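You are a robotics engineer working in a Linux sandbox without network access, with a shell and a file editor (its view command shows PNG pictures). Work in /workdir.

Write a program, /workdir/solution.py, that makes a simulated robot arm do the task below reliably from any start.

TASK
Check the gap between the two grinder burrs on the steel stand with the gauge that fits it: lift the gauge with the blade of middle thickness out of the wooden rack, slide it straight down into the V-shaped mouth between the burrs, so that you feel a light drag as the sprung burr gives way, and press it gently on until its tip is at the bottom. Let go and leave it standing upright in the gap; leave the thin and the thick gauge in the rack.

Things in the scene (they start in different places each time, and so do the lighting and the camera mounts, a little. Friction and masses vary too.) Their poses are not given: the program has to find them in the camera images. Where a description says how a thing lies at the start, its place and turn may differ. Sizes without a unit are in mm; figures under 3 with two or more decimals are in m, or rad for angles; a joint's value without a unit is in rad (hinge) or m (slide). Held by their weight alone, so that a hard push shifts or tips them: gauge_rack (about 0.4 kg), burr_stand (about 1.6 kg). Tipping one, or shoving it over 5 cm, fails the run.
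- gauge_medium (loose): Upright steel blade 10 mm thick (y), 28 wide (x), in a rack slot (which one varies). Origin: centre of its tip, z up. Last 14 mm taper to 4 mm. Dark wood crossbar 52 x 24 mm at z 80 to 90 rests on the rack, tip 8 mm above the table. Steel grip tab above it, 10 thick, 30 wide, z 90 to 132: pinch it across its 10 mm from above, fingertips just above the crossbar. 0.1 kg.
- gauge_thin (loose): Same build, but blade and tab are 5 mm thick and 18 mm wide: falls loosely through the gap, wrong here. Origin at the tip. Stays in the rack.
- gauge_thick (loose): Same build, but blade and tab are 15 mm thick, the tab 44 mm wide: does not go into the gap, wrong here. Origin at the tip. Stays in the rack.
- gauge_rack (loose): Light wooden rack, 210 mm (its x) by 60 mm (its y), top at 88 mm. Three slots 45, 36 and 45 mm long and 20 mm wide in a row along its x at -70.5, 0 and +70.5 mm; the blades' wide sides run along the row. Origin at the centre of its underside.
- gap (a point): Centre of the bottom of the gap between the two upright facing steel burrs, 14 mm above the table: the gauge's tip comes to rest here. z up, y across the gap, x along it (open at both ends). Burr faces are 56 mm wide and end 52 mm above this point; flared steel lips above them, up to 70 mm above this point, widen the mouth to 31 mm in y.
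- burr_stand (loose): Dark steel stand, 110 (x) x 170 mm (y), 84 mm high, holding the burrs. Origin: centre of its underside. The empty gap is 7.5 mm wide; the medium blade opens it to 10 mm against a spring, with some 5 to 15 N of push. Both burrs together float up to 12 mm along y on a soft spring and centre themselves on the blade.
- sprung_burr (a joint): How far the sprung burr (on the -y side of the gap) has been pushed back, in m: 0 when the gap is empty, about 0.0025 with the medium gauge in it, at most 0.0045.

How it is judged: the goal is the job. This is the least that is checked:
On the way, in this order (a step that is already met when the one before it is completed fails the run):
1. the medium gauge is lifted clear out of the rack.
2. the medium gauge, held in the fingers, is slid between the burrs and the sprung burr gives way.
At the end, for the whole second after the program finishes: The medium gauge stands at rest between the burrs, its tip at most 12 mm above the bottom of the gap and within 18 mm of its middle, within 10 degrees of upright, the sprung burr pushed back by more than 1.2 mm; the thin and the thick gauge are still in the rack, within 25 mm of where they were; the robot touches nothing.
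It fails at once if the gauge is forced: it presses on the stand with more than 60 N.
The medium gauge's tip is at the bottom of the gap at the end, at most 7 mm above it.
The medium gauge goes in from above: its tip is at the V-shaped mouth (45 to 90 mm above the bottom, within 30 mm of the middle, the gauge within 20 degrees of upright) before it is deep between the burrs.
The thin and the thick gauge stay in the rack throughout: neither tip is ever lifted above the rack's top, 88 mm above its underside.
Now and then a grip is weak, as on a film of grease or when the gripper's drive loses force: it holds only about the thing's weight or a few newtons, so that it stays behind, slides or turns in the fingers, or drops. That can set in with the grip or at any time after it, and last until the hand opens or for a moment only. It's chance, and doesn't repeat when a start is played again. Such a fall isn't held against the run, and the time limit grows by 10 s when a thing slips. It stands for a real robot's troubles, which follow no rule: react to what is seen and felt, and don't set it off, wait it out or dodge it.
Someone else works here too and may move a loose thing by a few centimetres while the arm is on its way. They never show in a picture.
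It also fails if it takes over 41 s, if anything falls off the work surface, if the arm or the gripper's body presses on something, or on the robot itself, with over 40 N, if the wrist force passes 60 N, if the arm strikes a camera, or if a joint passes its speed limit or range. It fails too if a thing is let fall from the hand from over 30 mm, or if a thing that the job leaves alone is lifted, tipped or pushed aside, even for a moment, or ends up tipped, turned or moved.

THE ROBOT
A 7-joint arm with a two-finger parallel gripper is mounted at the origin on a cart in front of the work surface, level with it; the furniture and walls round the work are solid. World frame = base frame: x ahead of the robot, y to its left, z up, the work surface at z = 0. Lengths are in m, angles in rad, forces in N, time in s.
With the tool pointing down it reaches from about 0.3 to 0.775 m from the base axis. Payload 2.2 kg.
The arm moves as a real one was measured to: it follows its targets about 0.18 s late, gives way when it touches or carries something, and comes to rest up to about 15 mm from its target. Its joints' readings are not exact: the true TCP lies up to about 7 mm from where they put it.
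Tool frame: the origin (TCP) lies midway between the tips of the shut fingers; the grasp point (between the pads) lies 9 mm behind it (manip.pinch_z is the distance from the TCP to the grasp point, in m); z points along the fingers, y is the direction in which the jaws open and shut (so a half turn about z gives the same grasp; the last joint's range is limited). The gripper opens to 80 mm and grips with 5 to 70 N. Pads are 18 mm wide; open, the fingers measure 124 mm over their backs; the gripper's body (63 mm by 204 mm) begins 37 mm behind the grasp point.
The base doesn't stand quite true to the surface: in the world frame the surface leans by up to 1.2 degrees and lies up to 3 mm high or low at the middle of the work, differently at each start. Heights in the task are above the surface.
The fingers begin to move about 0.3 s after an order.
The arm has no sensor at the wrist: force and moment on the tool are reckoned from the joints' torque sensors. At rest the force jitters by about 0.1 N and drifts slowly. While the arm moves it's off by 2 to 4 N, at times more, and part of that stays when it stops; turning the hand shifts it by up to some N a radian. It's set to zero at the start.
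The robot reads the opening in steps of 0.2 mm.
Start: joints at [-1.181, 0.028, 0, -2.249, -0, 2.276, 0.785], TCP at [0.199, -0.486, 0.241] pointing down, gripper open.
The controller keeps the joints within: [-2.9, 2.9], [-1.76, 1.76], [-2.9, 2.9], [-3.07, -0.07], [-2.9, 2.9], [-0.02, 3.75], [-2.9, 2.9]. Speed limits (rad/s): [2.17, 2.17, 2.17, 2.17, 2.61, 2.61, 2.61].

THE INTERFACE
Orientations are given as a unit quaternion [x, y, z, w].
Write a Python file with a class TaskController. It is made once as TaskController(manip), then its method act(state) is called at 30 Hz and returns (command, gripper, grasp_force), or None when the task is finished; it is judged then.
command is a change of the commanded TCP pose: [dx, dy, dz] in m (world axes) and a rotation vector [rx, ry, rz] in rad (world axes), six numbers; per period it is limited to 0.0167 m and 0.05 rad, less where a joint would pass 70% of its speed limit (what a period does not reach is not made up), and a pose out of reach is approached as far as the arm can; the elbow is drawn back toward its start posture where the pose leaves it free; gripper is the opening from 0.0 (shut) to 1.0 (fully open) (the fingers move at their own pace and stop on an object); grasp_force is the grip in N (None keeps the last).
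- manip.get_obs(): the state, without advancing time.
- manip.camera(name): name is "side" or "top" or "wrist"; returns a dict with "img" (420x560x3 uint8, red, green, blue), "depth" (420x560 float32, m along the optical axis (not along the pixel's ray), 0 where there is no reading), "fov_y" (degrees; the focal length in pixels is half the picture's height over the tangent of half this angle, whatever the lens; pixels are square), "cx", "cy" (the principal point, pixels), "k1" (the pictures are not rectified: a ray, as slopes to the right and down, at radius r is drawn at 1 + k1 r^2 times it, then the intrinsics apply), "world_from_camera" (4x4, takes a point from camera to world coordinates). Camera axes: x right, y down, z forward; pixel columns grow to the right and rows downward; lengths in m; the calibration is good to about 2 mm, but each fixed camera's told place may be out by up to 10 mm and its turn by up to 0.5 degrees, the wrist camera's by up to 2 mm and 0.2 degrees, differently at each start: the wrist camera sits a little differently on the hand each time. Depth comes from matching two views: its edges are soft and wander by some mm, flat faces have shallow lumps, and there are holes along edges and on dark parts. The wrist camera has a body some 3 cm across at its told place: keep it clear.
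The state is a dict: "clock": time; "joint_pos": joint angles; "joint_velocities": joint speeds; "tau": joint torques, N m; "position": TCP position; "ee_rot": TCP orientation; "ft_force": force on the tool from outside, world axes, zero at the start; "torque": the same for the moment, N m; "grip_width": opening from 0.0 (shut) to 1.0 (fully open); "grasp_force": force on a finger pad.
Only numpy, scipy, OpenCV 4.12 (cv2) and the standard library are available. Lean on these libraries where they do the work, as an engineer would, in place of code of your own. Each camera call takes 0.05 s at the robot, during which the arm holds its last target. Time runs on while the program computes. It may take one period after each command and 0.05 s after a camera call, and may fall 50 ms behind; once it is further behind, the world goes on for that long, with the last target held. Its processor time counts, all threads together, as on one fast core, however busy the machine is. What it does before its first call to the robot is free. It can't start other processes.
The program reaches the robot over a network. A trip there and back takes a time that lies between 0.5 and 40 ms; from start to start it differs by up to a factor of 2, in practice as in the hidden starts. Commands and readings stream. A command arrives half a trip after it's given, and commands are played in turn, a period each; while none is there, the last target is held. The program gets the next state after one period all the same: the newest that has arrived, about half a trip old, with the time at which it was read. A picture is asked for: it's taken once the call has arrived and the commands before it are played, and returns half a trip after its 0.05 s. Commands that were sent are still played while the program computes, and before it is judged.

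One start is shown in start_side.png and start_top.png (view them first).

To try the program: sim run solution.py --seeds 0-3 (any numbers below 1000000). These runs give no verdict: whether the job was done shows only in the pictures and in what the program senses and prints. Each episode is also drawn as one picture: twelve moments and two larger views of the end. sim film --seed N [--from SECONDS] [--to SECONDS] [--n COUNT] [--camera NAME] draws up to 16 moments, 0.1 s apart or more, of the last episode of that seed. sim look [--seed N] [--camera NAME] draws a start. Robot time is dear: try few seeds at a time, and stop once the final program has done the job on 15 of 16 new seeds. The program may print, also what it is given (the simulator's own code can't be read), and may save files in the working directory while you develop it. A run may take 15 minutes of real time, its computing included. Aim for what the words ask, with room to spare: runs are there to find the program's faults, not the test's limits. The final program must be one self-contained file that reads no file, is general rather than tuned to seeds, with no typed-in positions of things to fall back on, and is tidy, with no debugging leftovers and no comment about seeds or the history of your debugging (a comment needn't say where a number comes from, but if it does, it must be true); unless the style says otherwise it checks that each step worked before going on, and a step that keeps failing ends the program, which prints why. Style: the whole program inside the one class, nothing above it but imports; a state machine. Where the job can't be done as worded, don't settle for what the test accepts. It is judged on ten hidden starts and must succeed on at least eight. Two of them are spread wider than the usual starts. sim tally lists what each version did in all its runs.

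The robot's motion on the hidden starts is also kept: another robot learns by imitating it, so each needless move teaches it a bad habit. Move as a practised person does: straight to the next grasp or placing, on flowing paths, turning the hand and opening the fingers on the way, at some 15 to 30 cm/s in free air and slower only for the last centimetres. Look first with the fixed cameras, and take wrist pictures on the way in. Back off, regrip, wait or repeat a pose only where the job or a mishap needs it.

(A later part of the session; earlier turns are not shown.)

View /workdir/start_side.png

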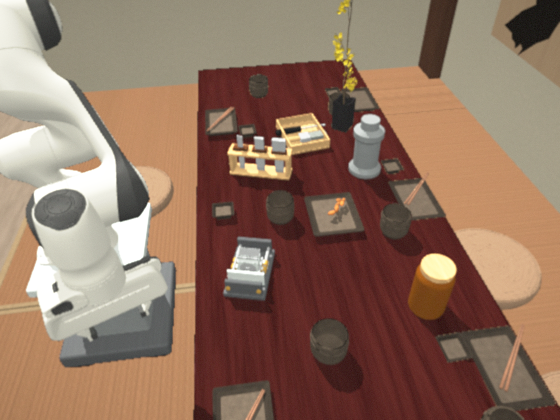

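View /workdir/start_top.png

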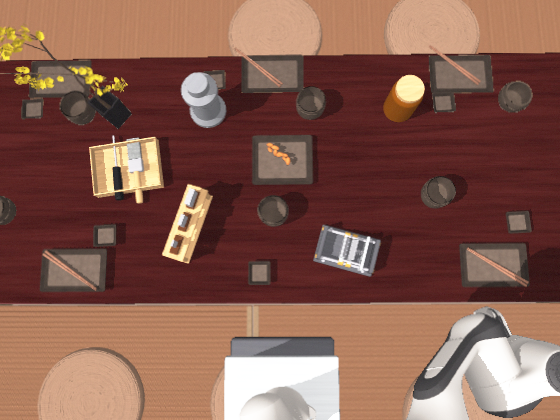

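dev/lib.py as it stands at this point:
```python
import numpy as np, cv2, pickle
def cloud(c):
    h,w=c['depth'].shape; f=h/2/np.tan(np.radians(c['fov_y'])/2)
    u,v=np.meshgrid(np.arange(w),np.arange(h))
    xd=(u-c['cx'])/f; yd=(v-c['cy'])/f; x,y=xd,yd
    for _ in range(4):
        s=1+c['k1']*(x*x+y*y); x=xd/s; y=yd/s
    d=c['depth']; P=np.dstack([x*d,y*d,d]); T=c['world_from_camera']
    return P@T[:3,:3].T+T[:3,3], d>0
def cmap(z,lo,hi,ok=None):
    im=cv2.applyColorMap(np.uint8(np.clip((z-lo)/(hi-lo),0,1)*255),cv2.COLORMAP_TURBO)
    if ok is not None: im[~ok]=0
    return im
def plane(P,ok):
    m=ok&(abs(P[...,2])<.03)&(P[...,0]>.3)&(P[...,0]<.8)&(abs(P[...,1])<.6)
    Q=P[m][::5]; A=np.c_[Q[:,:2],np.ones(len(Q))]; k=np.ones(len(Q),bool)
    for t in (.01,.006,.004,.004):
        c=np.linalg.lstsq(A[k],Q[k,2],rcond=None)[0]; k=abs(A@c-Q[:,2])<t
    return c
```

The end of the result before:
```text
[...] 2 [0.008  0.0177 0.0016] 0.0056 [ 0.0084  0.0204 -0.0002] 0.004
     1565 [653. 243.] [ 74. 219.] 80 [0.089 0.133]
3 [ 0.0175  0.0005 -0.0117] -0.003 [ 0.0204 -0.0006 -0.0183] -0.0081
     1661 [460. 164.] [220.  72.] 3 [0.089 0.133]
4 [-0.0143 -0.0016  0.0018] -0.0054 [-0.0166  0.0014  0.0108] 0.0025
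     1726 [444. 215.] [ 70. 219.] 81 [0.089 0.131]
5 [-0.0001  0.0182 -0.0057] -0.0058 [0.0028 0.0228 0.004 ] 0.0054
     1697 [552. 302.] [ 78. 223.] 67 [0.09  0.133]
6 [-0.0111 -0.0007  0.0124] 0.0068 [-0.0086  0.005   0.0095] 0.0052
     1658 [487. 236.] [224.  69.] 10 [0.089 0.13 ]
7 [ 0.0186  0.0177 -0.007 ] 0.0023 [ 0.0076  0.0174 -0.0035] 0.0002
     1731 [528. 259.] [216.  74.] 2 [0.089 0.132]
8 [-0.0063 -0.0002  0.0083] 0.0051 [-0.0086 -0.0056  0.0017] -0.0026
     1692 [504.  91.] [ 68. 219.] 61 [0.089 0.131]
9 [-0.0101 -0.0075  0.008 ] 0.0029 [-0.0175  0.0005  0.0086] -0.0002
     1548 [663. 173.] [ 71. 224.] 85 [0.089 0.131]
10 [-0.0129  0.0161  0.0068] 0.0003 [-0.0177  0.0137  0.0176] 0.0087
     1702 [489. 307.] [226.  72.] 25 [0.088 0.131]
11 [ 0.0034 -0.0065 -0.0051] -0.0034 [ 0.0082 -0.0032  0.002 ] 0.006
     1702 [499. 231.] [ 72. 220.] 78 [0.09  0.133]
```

```bash
cd /workdir; python3 - <<'E'
import sys; sys.path.insert(0,'dev')
from lib import *
ims=[]
for s in range(12):
    d=pickle.load(open(f'data/s{s}.pkl','rb'))
    P,ok=cloud(d['top']); c=plane(P,ok); h=P[...,2]-P[...,:2]@c[:2]-c[2]
    m=(ok&(h>.007)&(h<.1)&(P[...,0]>.3)&(P[...,0]<.68)&(P[...,1]<.1)&(P[...,1]>-.5)).astype(np.uint8)
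    g=d['top']['img'].min(2)
    m=cv2.morphologyEx(m,cv2.MORPH_OPEN,np.ones((5,5)))
    n,l=cv2.connectedComponents(m)
    i=max(range(1,n),key=lambda i:((l==i)&(g>170)).sum())
    k=(l==i)
    r=cv2.minAreaRect(np.float32(P[k][:,:2]*1000))
    print(s,np.round(r[0]),np.round(r[1]),round(r[2]),np.round(P[k&(h>.07)].mean(0),3))
    v,u=np.argwhere(k).mean(0).astype(int)
    sl=np.s_[v-35:v+35,u-45:u+45]
    ims.append(cv2.resize(np.hstack([d['top']['img'][sl][...,::-1],cmap(h,-.01,.1,ok)[sl]]),None,fx=3,fy=3,interpolation=cv2.INTER_NEAREST))
cv2.imwrite('pics/a.png',np.vstack([np.hstack(ims[i:i+3]) for i in range(0,12,3)]))
E
```

View /workdir/pics/a.png

```text
0 [ 537. -286.] [183. 121.] 73 [ 0.538 -0.285  0.076]
1 [430. -30.] [118. 180.] 18 [ 0.427 -0.036  0.072]
2 [ 405. -332.] [186. 113.] 77 [ 0.404 -0.33   0.074]
3 [ 499. -261.] [112. 185.] 4 [ 0.497 -0.259  0.073]
4 [ 476. -201.] [184. 115.] 76 [ 0.478 -0.197  0.07 ]
5 [ 592. -297.] [184. 115.] 83 [ 0.588 -0.293  0.063]
6 [ 530. -332.] [185. 112.] 86 [ 0.532 -0.326  0.081]
7 [ 412. -240.] [184. 114.] 80 [ 0.41  -0.237  0.072]
8 [ 474. -185.] [112. 183.] 10 [ 0.473 -0.18   0.08 ]
9 [ 583. -239.] [112. 183.] 9 [ 0.586 -0.234  0.078]
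10 [ 512. -296.] [181. 123.] 79 [ 0.513 -0.292  0.07 ]
11 [ 405. -139.] [181. 112.] 73 [ 0.406 -0.135  0.072]
```

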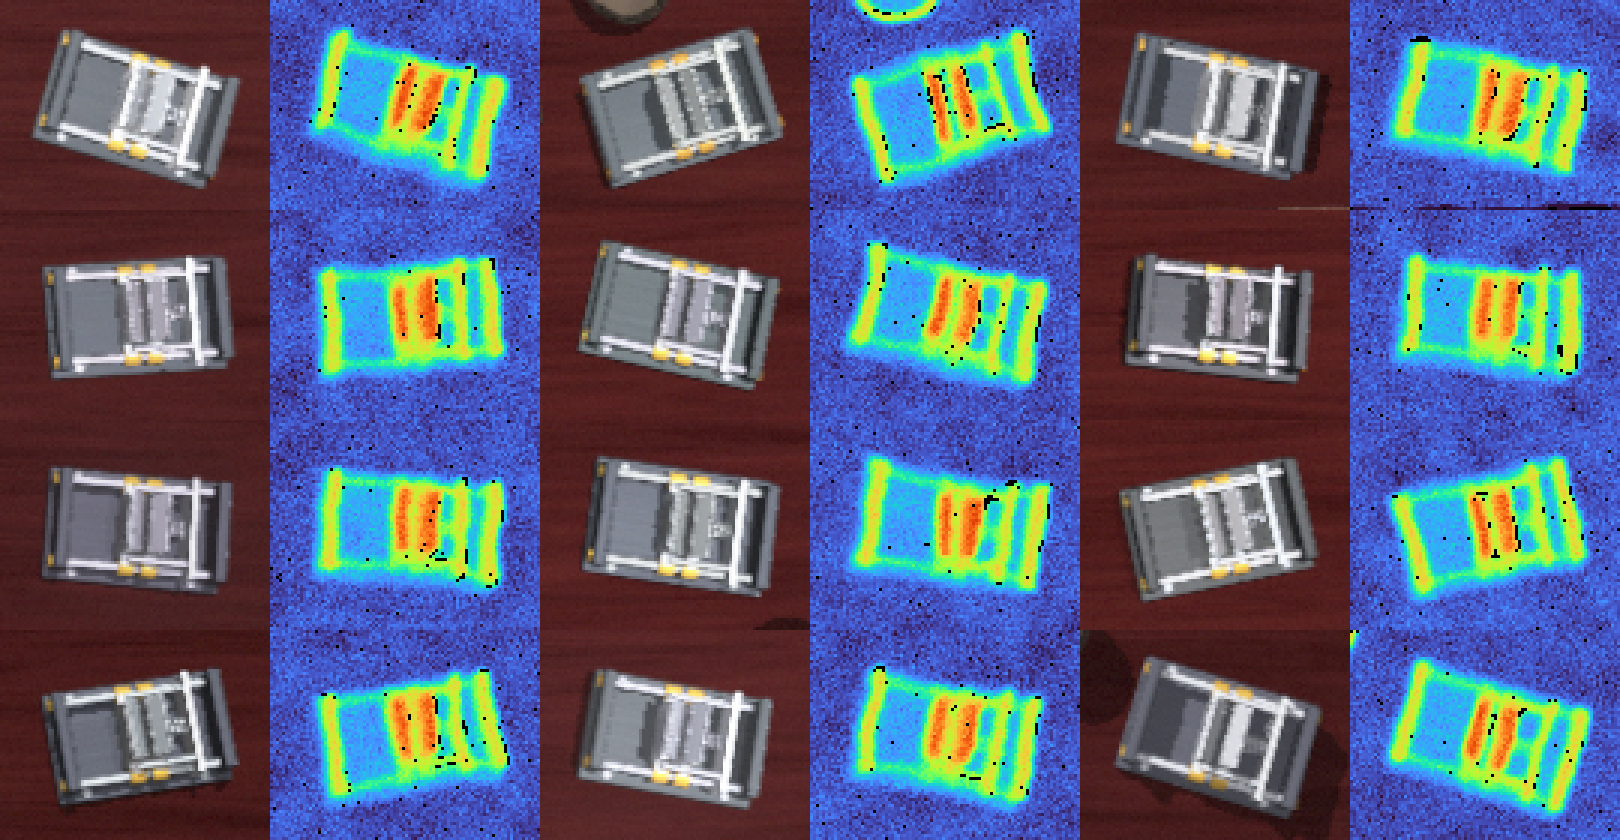

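```bash
cd /workdir; cat > dev/explore.py <<'E'
import numpy as np, pickle
from scipy.spatial.transform import Rotation as R
def down(y): return R.from_euler('z',np.radians(y))*R.from_euler('x',np.pi)
class TaskController:
    def __init__(s, manip):
        s.m=manip; s.g=s.run(); s.log=[]; s.pics=[]; s.grip=1.
    def act(s, st):
        s.st=st
        try: c=next(s.g)
        except StopIteration:
            pickle.dump((s.log,s.pics),open('/workdir/data/explore.pkl','wb')); return None
        s.log.append((st,s.p.copy(),s.r.as_quat(),s.grip))
        return c,s.grip,40
    def pic(s,name):
        a=s.st; c=s.m.camera('wrist'); s.pics.append((name,c,a,s.m.get_obs()))
    def go(s,p,y,T,wait=0,picat=()):
        p0,r0=s.p.copy(),s.r; rv=(down(y)*r0.inv()).as_rotvec(); n=int(T*30)
        for i in range(1,n+1):
            u=i/n; u=u**3*(10-15*u+6*u*u)
            pn=p0+(np.array(p)-p0)*u; rn=R.from_rotvec(rv*u)*r0
            c=np.r_[pn-s.p,(rn*s.r.inv()).as_rotvec()]; s.p,s.r=pn,rn
            if i in picat: s.pic('moving')
            yield c
        for i in range(int(wait*30)): yield np.zeros(6)
    def run(s):
        s.p=s.st['position'].copy(); s.r=R.from_quat(s.st['ee_rot'])
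        yield from s.go([.538,-.285,.25],-17,2.5,.8); s.pic('stand250')
        yield from s.go([.538,-.285,.19],-17,1,.8); s.pic('stand190')
        yield from s.go([.538,-.285,.12],-17,1,.8); s.pic('stand120')
        yield from s.go([.538,-.285,.24],-17,1)
        s.grip=.55
        yield from s.go([.533,.178,.25],11,2.5,.8,picat=(10,50,60)); s.pic('rack250')
        yield from s.go([.533,.178,.19],11,1,.8); s.pic('rack190')
        yield from s.go([.533,.178,.155],11,1,.8); s.pic('rack155')
        yield from s.go([.533,.178,.105],11,1,.8); s.pic('rack105')
        s.grip=0
        yield from s.go([.533,.178,.105],11,1.2); s.pic('grasp')
        yield from s.go([.533,.178,.23],11,1.2,.5); s.pic('lift')
        yield from s.go([.538,-.285,.23],-17,2.5,.8); s.pic('held230')
        yield from s.go([.538,-.285,.195],-17,1,.8); s.pic('held195')
        yield from s.go([.538,-.285,.11],-17,3,.8); s.pic('in')
        s.grip=.5
        yield from s.go([.538,-.285,.11],-17,1)
        yield from s.go([.538,-.285,.2],-17,1,.5); s.pic('done')
E
time sim run dev/explore.py --seeds 0
```

```text
seed 0: ran (33.25 s)
  peaks (forces smoothed over 0.04 s; joint_speed as a share of its limit): {'wrist_N': 4.66, 'joint_speed': 0.19}
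seed 0 drawn, picture: /workdir/pics/film_14_0.png
1 run

real	0m32.370s
user	0m0.017s
sys	0m0.009s
```

```bash
cd /workdir; python3 - <<'E'
import sys; sys.path.insert(0,'dev')
from lib import *
from scipy.spatial.transform import Rotation as R
log,pics=pickle.load(open('data/explore.pkl','rb'))
ims=[];dd=[]
for n,c,a,b in pics:
    P,ok=cloud(c)
    im=c['img'][...,::-1].copy(); cv2.putText(im,n,(5,20),0,.7,(0,255,0),2)
    ims.append(im); dd.append(cmap(P[...,2],-.01,.15,ok))
    T=c['world_from_camera']
    print(n,round(a['clock'],3),round(b['clock'],3),np.round(R.from_quat(a['ee_rot']).inv().apply(T[:3,3]-a['position']),4),np.round(R.from_quat(b['ee_rot']).inv().apply(T[:3,3]-b['position']),4))
for nm,L in (('a',ims),('b',dd)):
    L=L+[L[0]*0]*(16-len(L))
    cv2.imwrite(f'pics/{nm}.png',np.vstack([np.hstack(L[i:i+4]) for i in range(0,16,4)]))
np.set_printoptions(precision=1,suppress=True,linewidth=200)
for st,p,q,g in log[::8]:
    print(f"{st['clock']:.2f}",p*1000,(st['position']-p)*1000,np.degrees((R.from_quat(st['ee_rot'])*R.from_quat(q).inv()).as_rotvec()),st['ft_force'],round(st['grip_width']*80,1),round(st['grasp_force'],1))
E
```

View /workdir/pics/a.png

View /workdir/pics/b.png

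View /workdir/pics/film_14_0.png

```text
stand250 3.292 3.358 [ 0.0738  0.0006 -0.0912] [ 0.0738  0.0006 -0.0913]
stand190 5.158 5.225 [ 0.0738  0.0006 -0.0912] [ 0.0738  0.0006 -0.0913]
stand120 7.025 7.092 [ 0.0738  0.0006 -0.0912] [ 0.0738  0.0006 -0.0912]
moving 8.392 8.458 [ 0.0738  0.0005 -0.0912] [ 0.0737  0.0014 -0.0913]
moving 9.792 9.858 [ 0.0737 -0.0053 -0.0914] [ 0.0738  0.0182 -0.0907]
moving 10.192 10.258 [ 0.0736 -0.003  -0.0913] [ 0.0742  0.0115 -0.0907]
rack250 11.592 11.65 [ 0.0738  0.0006 -0.0912] [ 0.0738  0.0006 -0.0912]
rack190 13.45 13.517 [ 0.0738  0.0006 -0.0912] [ 0.0738  0.0006 -0.0912]
rack155 15.317 15.383 [ 0.0738  0.0006 -0.0912] [ 0.0738  0.0006 -0.0912]
rack105 17.183 17.25 [ 0.0738  0.0006 -0.0912] [ 0.0738  0.0006 -0.0912]
grasp 18.45 18.517 [ 0.0738  0.0006 -0.0912] [ 0.0738  0.0006 -0.0912]
lift 20.217 20.275 [ 0.0738  0.0006 -0.0912] [ 0.0738  0.0006 -0.0912]
held230 23.575 23.642 [ 0.0738  0.0006 -0.0912] [ 0.0738  0.0007 -0.0913]
held195 25.442 25.508 [ 0.0738  0.0006 -0.0912] [ 0.0738  0.0006 -0.0913]
in 29.308 29.375 [ 0.0738  0.0006 -0.0912] [ 0.0738  0.0006 -0.0912]
done 31.875 31.942 [ 0.0738  0.0006 -0.0912] [ 0.0738  0.0006 -0.0912]
0.00 [ 199.7 -485.9  242.1] [-0. -0. -0.] [-0. -0. -0.] [0. 0. 0.] 80.0 0.0
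0.26 [ 204.5 -483.1  242.2] [-4.8 -2.9 -0.1] [-0.  -0.  -0.7] [-0.2 -0.1  0. ] 80.0 0.0
0.53 [ 226.9 -469.8  242.7] [-20.5 -13.4  -0.6] [ 0.  -0.  -3.3] [-2.4 -1.  -1.3] 80.0 0.0
0.79 [ 270.7 -443.8  243.7] [-35.5 -26.   -1.7] [ 0.  -0.1 -6.4] [-2.3  1.1 -0.1] 80.0 0.0
1.06 [ 331.1 -407.9  245.2] [-45.7 -33.2  -3. ] [ 0.1 -0.1 -9.1] [-3.2 -0.3 -0.5] 80.0 0.0
1.32 [ 398.3 -368.   246.7] [-52.9 -29.   -3.6] [  0.   -0.3 -10.2] [-4.4 -0.7 -0.2] 80.0 0.0
1.59 [ 460.2 -331.2  248.2] [-52.5 -20.9   1.5] [-0.4 -0.8 -9.6] [-5.3  1.2 -0.8] 80.0 0.0
1.86 [ 506.4 -303.7  249.3] [-41.9 -12.3   2.1] [-0.4 -0.9 -7.7] [-6.  -0.2 -0.7] 80.0 0.0
2.12 [ 531.5 -288.9  249.8] [-25.   -3.1   1.2] [-0.2 -0.8 -5. ] [-7.9 -0.6 -3.4] 80.0 0.0
2.39 [ 537.9 -285.   250. ] [-8.6  5.1  0.7] [ 0.  -0.7 -2.6] [-8.3 -1.1 -2.4] 80.0 0.0
2.66 [ 538. -285.  250.] [-2.9  6.3  0.6] [ 0.  -0.7 -1.8] [-6.5 -1.5 -1.2] 80.0 0.0
2.92 [ 538. -285.  250.] [-3.2  4.5  0.6] [-0.2 -0.5 -1.6] [-6.7 -1.4 -1.5] 80.0 0.0
3.19 [ 538. -285.  250.] [-3.2  4.1  0.4] [-0.4 -0.4 -1.5] [-5.6 -1.5 -1.7] 80.0 0.0
3.52 [ 538.  -285.   246.5] [-3.3  3.5  3.7] [-0.6 -0.3 -1.4] [-7.3 -0.6 -0.8] 80.0 0.0
3.79 [ 538.  -285.   223.7] [-4.   3.4 22.6] [-0.6  0.1 -1.4] [-7.5 -1.8 -0.3] 80.0 0.0
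4.06 [ 538.  -285.   197.3] [-1.4  2.4 27.5] [-0.2  0.5 -1.4] [-8.   0.8  0.3] 80.0 0.0
4.33 [ 538. -285.  190.] [1.4 1.1 7.7] [ 0.1  0.7 -1.4] [-9.2 -0.8 -2.6] 80.0 0.0
4.59 [ 538. -285.  190.] [2.1 0.6 1.7] [-0.   0.7 -1.4] [-7.5 -1.5 -0.2] 80.0 0.0
4.86 [ 538. -285.  190.] [2.1 0.4 1.5] [-0.2  0.8 -1.3] [-8.1 -1.7 -0.3] 80.0 0.0
5.12 [ 538. -285.  190.] [ 1.9 -0.   1.4] [-0.3  0.8 -1.2] [-8.4 -1.6 -0.7] 80.0 0.0
5.46 [ 538.  -285.   181.5] [ 1.8 -0.3  9.8] [-0.5  0.9 -1.2] [-8.5 -2.1 -0.2] 80.0 0.0
5.72 [ 538.  -285.   150.6] [ 1.5 -0.2 32.9] [-0.6  0.8 -1.1] [-5.2 -2.3  1.4] 80.0 0.0
5.99 [ 538.  -285.   124.1] [ 0.9  0.6 26.5] [-0.4  0.8 -1.1] [-7.5  0.6  0. ] 80.0 0.0
6.26 [ 538. -285.  120.] [0.9 0.5 3.6] [-0.3  0.9 -1.1] [-7.1 -1.7 -2.4] 80.0 0.0
6.53 [ 538. -285.  120.] [1.2 0.3 0.8] [-0.4  0.9 -1.1] [-7.  -0.5  0. ] 80.0 0.0
6.79 [ 538. -285.  120.] [1.2 0.1 0.7] [-0.5  0.9 -1. ] [-7.6  0.1 -0.1] 80.0 0.0
7.12 [ 538.  -285.   120.3] [ 1.1 -0.1  0.4] [-0.6  0.9 -1. ] [-8.1  0.4 -0.2] 80.0 0.0
7.39 [ 538.  -285.   145.2] [  1.1  -0.1 -24.3] [-0.6  0.9 -1. ] [-7.6  0.3 -1. ] 80.0 0.0
7.66 [ 538.  -285.   201.9] [  2.9  -1.6 -57.6] [-1.   0.3 -1. ] [-6.5 -0.9 -2.8] 80.0 0.0
7.92 [ 538.  -285.   237.7] [  2.5  -2.  -32.1] [-1.3  0.1 -1.1] [-7.  -2.7 -3.7] 80.0 0.0
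8.19 [ 538.  -284.4  240. ] [ 0.2 -1.  -0.3] [-1.4 -0.  -1.2] [-7.2 -1.9 -0.7] 80.0 0.0
8.53 [ 537.8 -270.3  240.3] [  0.9 -12.1  -0.3] [-1.3  0.2 -1.7] [-7.6 -2.2 -0.9] 72.3 0.0
8.79 [ 537.4 -228.6  241.2] [  6.3 -41.5  -2. ] [-1.3  0.3 -3. ] [-8.  -2.8 -0.8] 46.8 0.0
9.06 [ 536.6 -158.8  242.7] [ 11.3 -66.   -5. ] [-0.7  0.8 -3.2] [-10.   -3.1  -0.8] 43.9 0.0
9.32 [535.7 -70.8 244.6] [ 13.5 -77.1  -3.3] [-0.4  1.1 -3.4] [-8.1 -2.7 -1.1] 43.9 0.0
9.59 [534.7  20.2 246.6] [ 12.6 -74.7  -2.6] [-0.5  1.  -3.3] [-8.6 -3.5 -0.6] 43.9 0.0
9.93 [533.9  98.4 248.3] [  7.5 -41.5  -1.9] [-0.5  0.8 -1.6] [-9.4 -2.8  0.7] 43.9 0.0
10.19 [533.3 151.2 249.4] [  0.6 -43.1  -2.6] [-0.4  0.6 -1.7] [-10.3  -5.5  -0.7] 43.9 0.0
10.53 [533.  174.7 249.9] [ -6.3 -19.    1. ] [-0.2  0.  -0.3] [-11.6  -5.5  -1. ] 43.9 0.0
10.79 [533. 178. 250.] [-6.2 -3.6  1.1] [ 0.  -0.1  0.5] [-10.8  -4.7   0.1] 43.9 0.0
11.06 [533. 178. 250.] [-4.9 -2.1  0.4] [ 0.  -0.1  0.6] [-10.1  -4.7  -0.7] 43.9 0.0
11.32 [533. 178. 250.] [-4.4 -2.9  0.4] [-0.1 -0.2  0.5] [-12.   -5.1  -2.5] 43.9 0.0
11.59 [533. 178. 250.] [-4.3 -2.9  0.3] [-0.2 -0.2  0.5] [-11.6  -4.4  -2.1] 43.9 0.0
11.92 [533.  178.  240.2] [-4.2 -3.1  9.7] [-0.4 -0.2  0.5] [-10.   -4.3  -1.9] 43.9 0.0
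12.18 [533.  178.  212.6] [-3.3 -2.6 28.1] [-0.4  0.2  0.5] [-10.4  -4.2  -1.8] 43.9 0.0
12.45 [533.  178.  192.1] [ 0.9 -0.5 21.1] [-0.   0.5  0.5] [-9.6 -4.1 -1. ] 43.9 0.0
12.72 [533. 178. 190.] [2.  0.1 2.7] [0.1 0.8 0.4] [-9.5 -3.9 -1. ] 43.9 0.0
12.98 [533. 178. 190.] [2.5 0.3 1.4] [0.  0.7 0.5] [-8.6 -4.2  0.3] 43.9 0.0
13.25 [533. 178. 190.] [2.6 0.1 1.3] [-0.1  0.7  0.5] [-9.  -4.4  0. ] 43.9 0.0
13.58 [533.  178.  189.7] [ 2.7 -0.2  1.4] [-0.3  0.6  0.5] [-10.3  -4.3   0.3] 43.9 0.0
13.85 [533.  178.  180.8] [ 2.9 -0.3 10.2] [-0.3  0.6  0.5] [-10.   -4.2   0.6] 43.9 0.0
14.12 [533.  178.  164.2] [ 2.4 -0.5 19.5] [-0.3  0.4  0.5] [-10.4  -4.2   0.4] 43.9 0.0
14.38 [533.  178.  155.3] [ 2.1 -0.5 10.6] [-0.3  0.5  0.5] [-10.2  -5.6   0.4] 43.9 0.0
14.65 [533. 178. 155.] [ 2.5 -0.4  2.4] [-0.3  0.6  0.5] [-10.   -5.4  -1.9] 43.9 0.0
14.92 [533. 178. 155.] [ 2.7 -0.4  2.3] [-0.4  0.5  0.5] [-9.7 -5.4 -1.5] 43.9 0.0
15.18 [533. 178. 155.] [ 2.7 -0.6  2.2] [-0.5  0.5  0.5] [-10.6  -5.3  -0.9] 43.9 0.0
15.52 [533.  178.  153.2] [ 2.8 -0.7  4. ] [-0.6  0.5  0.5] [-10.8  -5.9  -1.1] 43.9 0.0
15.78 [533.  178.  136.2] [ 3.  -0.8 19.5] [-0.6  0.4  0.5] [-9.8 -4.4 -1.4] 43.9 0.0
16.05 [533.  178.  113.2] [ 2.2 -0.8 24.7] [-0.5  0.4  0.5] [-10.9  -4.6   0.4] 43.9 0.0
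16.32 [533. 178. 105.] [ 1.7 -0.8  8.6] [-0.4  0.5  0.5] [-11.9  -4.5   0.5] 43.9 0.0
16.58 [533. 178. 105.] [ 1.7 -0.9  1.2] [-0.4  0.6  0.5] [-8.3 -3.9 -1.1] 43.9 0.0
16.85 [533. 178. 105.] [ 1.8 -0.8  1.3] [-0.5  0.5  0.6] [-8.9 -3.5 -1.6] 43.9 0.0
17.12 [533. 178. 105.] [ 1.9 -0.9  1.3] [-0.5  0.5  0.6] [-8.6 -4.  -1.2] 43.9 0.0
17.45 [533. 178. 105.] [ 1.9 -1.   1.2] [-0.6  0.5  0.6] [-9.  -4.7 -1.4] 43.9 0.0
17.72 [533. 178. 105.] [ 1.9 -1.1  1.2] [-0.6  0.5  0.6] [-9.5 -4.6 -2.3] 33.2 0.0
17.98 [533. 178. 105.] [ 2.1 -1.3  1.2] [-0.7  0.4  0.6] [-9.  -5.  -0.9] 9.7 39.9
18.25 [533. 178. 105.] [ 2.1 -1.3  1.3] [-0.7  0.4  0.6] [-9.  -4.8 -0.4] 9.7 39.9
18.58 [533.  178.  105.6] [ 2.1 -1.3  0.6] [-0.7  0.4  0.6] [-8.8 -5.2  0.5] 9.7 39.9
18.85 [533.  178.  126.3] [  2.2  -1.3 -19.9] [-0.7  0.4  0.6] [-8.6 -5.2 -2.2] 9.7 39.9
19.12 [533. 178. 174.] [  4.2  -1.  -52. ] [-0.6 -0.2  0.6] [-9.9 -2.3 -2.7] 9.7 39.9
19.38 [533.  178.  217.1] [  4.5  -1.3 -43.7] [-0.8 -0.4  0.4] [-9.9 -3.5 -2.9] 9.7 39.9
19.65 [533. 178. 230.] [  2.7  -1.8 -12.8] [-0.8 -0.7  0.3] [-10.5  -3.3   0.7] 9.7 39.9
19.92 [533. 178. 230.] [ 1.2 -2.3 -4.2] [-0.9 -0.6  0.3] [-9.7 -4.8 -2. ] 9.7 39.9
20.18 [533. 178. 230.] [ 1.1 -2.5 -4.2] [-0.9 -0.6  0.3] [-9.7 -3.9 -1.8] 9.7 39.9
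20.51 [533.1 173.2 230. ] [ 1.1  2.2 -4.2] [-0.9 -0.6  0.5] [-9.1 -4.2 -2. ] 9.7 39.9
20.77 [533.3 146.2 230. ] [ 2.5 23.2 -4.3] [-1.  -0.5  1.5] [-10.   -2.   -1.1] 9.7 39.9
21.04 [534.   89.8 230. ] [ 8.4 51.8 -4.9] [-1.4 -0.3  2.2] [-10.2  -4.2  -2.5] 9.7 39.9
21.31 [534.8   9.3 230. ] [11.  68.4 -5.2] [-1.7  0.2  3. ] [-11.4  -1.   -1.8] 9.7 39.9
21.57 [535.8 -82.4 230. ] [ 9.3 72.8 -3.7] [-1.8  0.6  3.4] [-7.6 -1.6 -1.4] 9.7 39.9
21.84 [ 536.7 -168.8  230. ] [-0.8 67.3 -2.9] [-1.5  0.7  3.1] [-9.5 -0.9 -3.1] 9.7 39.9
22.11 [ 537.5 -235.4  230. ] [-8.9 53.4  1.3] [-1.3 -0.   2.1] [-8.9 -2.  -2.8] 9.7 39.9
22.38 [ 537.9 -273.4  230. ] [-9.3 31.9  0.6] [-1.4 -0.1  0.7] [-8.5  0.6 -1.6] 9.7 39.9
22.64 [ 538.  -284.7  230. ] [-7.7  9.8 -0.9] [-1.5  0.2 -0.6] [-8.3 -2.  -3.1] 9.7 39.9
22.91 [ 538. -285.  230.] [-5.5  1.8 -1.3] [-1.4  0.3 -1.1] [-7.4  0.8 -1.1] 9.7 39.9
23.18 [ 538. -285.  230.] [-3.9  3.3 -1.2] [-1.1  0.1 -0.9] [-8.  -2.  -2.1] 9.7 39.9
23.44 [ 538. -285.  230.] [-3.5  3.6 -1.5] [-0.9  0.  -0.9] [-8.5 -1.1 -1.5] 9.7 39.9
23.77 [ 538.  -285.   228.8] [-3.1  3.9 -0.5] [-0.6 -0.1 -0.9] [-8.7 -2.6 -1.5] 9.7 39.9
24.04 [ 538.  -285.   216.8] [-3.   4.5 10.2] [-0.3 -0.1 -0.9] [-6.9 -2.  -2.9] 9.7 39.9
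24.31 [ 538.  -285.   200.7] [-3.6  4.9 15.4] [ 0.1  0.5 -0.9] [-7.5 -2.9 -0.4] 9.7 39.9
24.57 [ 538. -285.  195.] [-1.7  3.8  5.1] [ 0.1  0.7 -0.9] [-6.5  1.1 -0.9] 9.7 39.9
24.84 [ 538. -285.  195.] [-1.   3.7 -0.1] [ 0.2  0.7 -0.9] [-9.5  0.1 -0.5] 9.7 39.9
25.11 [ 538. -285.  195.] [-0.8  3.9 -0.2] [ 0.4  0.5 -0.9] [-9.1 -0.4 -1.5] 9.7 39.9
25.38 [ 538. -285.  195.] [-0.6  4.2 -0.4] [ 0.5  0.5 -0.9] [-8.9 -0.6 -1.6] 9.7 39.9
25.71 [ 538.  -285.   194.6] [-0.6  4.1 -0.2] [ 0.6  0.4 -0.8] [-8.9 -0.8 -0.7] 9.7 39.9
25.98 [ 538. -285.  192.] [-0.5  4.1  2.4] [ 0.6  0.4 -0.7] [-8.8 -1.   0.2] 9.7 39.9
26.24 [ 538.  -285.   185.7] [-0.2  3.8  7.7] [ 0.6  0.4 -0.7] [-9.1 -1.6 -0.4] 9.7 39.9
26.51 [ 538.  -285.   175.7] [ 0.6  3.3 11.2] [ 0.6  0.4 -0.6] [-9.1 -1.9 -0. ] 9.7 39.9
26.77 [ 538. -285.  163.] [ 1.7  2.6 13.4] [ 0.6  0.4 -0.6] [-6.8 -2.6 -0.6] 9.7 39.9
27.04 [ 538. -285.  149.] [ 2.1  1.5 14.7] [ 0.5  0.4 -0.6] [-6.6 -1.2 -0.9] 9.7 39.9
27.31 [ 538.  -285.   135.4] [ 2.   0.8 14.4] [ 0.4  0.4 -0.6] [-7.1 -2.4  0.4] 9.7 39.9
27.57 [ 538.  -285.   123.9] [ 2.9 -0.1 20.2] [ 0.2  0.2 -0.5] [-8.3 -0.8  3.1] 9.7 39.9
27.84 [ 538.  -285.   115.7] [ 2.8  0.4 13.3] [ 0.2  0.3 -0.4] [-8.4 -0.   1.3] 9.7 39.9
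28.11 [ 538.  -285.   111.3] [2.8 0.2 9.1] [ 0.2  0.3 -0.4] [-8.  -1.4  1.9] 9.7 39.9
28.38 [ 538. -285.  110.] [2.9 0.1 7.3] [ 0.2  0.3 -0.3] [-7.1 -1.4  1.5] 9.7 40.0
28.64 [ 538. -285.  110.] [ 2.9 -0.   6.6] [ 0.2  0.3 -0.3] [-6.4 -1.6  1.2] 9.7 40.0
28.91 [ 538. -285.  110.] [ 2.9 -0.1  6.6] [ 0.2  0.3 -0.2] [-6.7 -1.   1.4] 9.7 40.0
29.18 [ 538. -285.  110.] [ 2.9 -0.1  6.6] [ 0.2  0.3 -0.2] [-6.8 -1.4  1.5] 9.7 40.0
29.51 [ 538. -285.  110.] [ 2.8 -0.2  6.5] [ 0.2  0.3 -0.2] [-6.7 -1.5  0.9] 9.7 40.0
29.77 [ 538. -285.  110.] [2.8 0.2 6.1] [ 0.3  0.3 -0.1] [-7.3  0.2  0.7] 14.3 0.7
30.04 [ 538. -285.  110.] [3.5 1.4 5.8] [ 0.3  0.2 -0. ] [-7.2 -0.4  1.3] 38.3 0.6
30.31 [ 538. -285.  110.] [3.6 1.6 5.8] [ 0.3  0.2 -0. ] [-7.  -0.1  1.6] 40.0 0.6
30.57 [ 538.  -285.   117.8] [ 3.6  1.6 -2. ] [ 0.4  0.2 -0. ] [-6.8 -0.3  1.5] 40.0 0.6
30.84 [ 538. -285.  155.] [  4.4   0.9 -35.9] [ 0.3 -0.  -0. ] [-6.3 -0.7 -0.4] 40.0 0.0
31.11 [ 538.  -285.   192.2] [  4.6   0.8 -38.4] [ 0.2 -0.4  0. ] [-7.8 -1.3 -2.8] 40.0 0.0
31.38 [ 538. -285.  200.] [ 2.8  2.1 -6.5] [ 0.2 -0.7  0.1] [-8.7 -0.8 -0.8] 40.0 0.0
31.64 [ 538. -285.  200.] [ 1.7  2.5 -0.7] [ 0.2 -0.6  0.1] [-8.5 -1.5 -0.9] 40.0 0.0
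```

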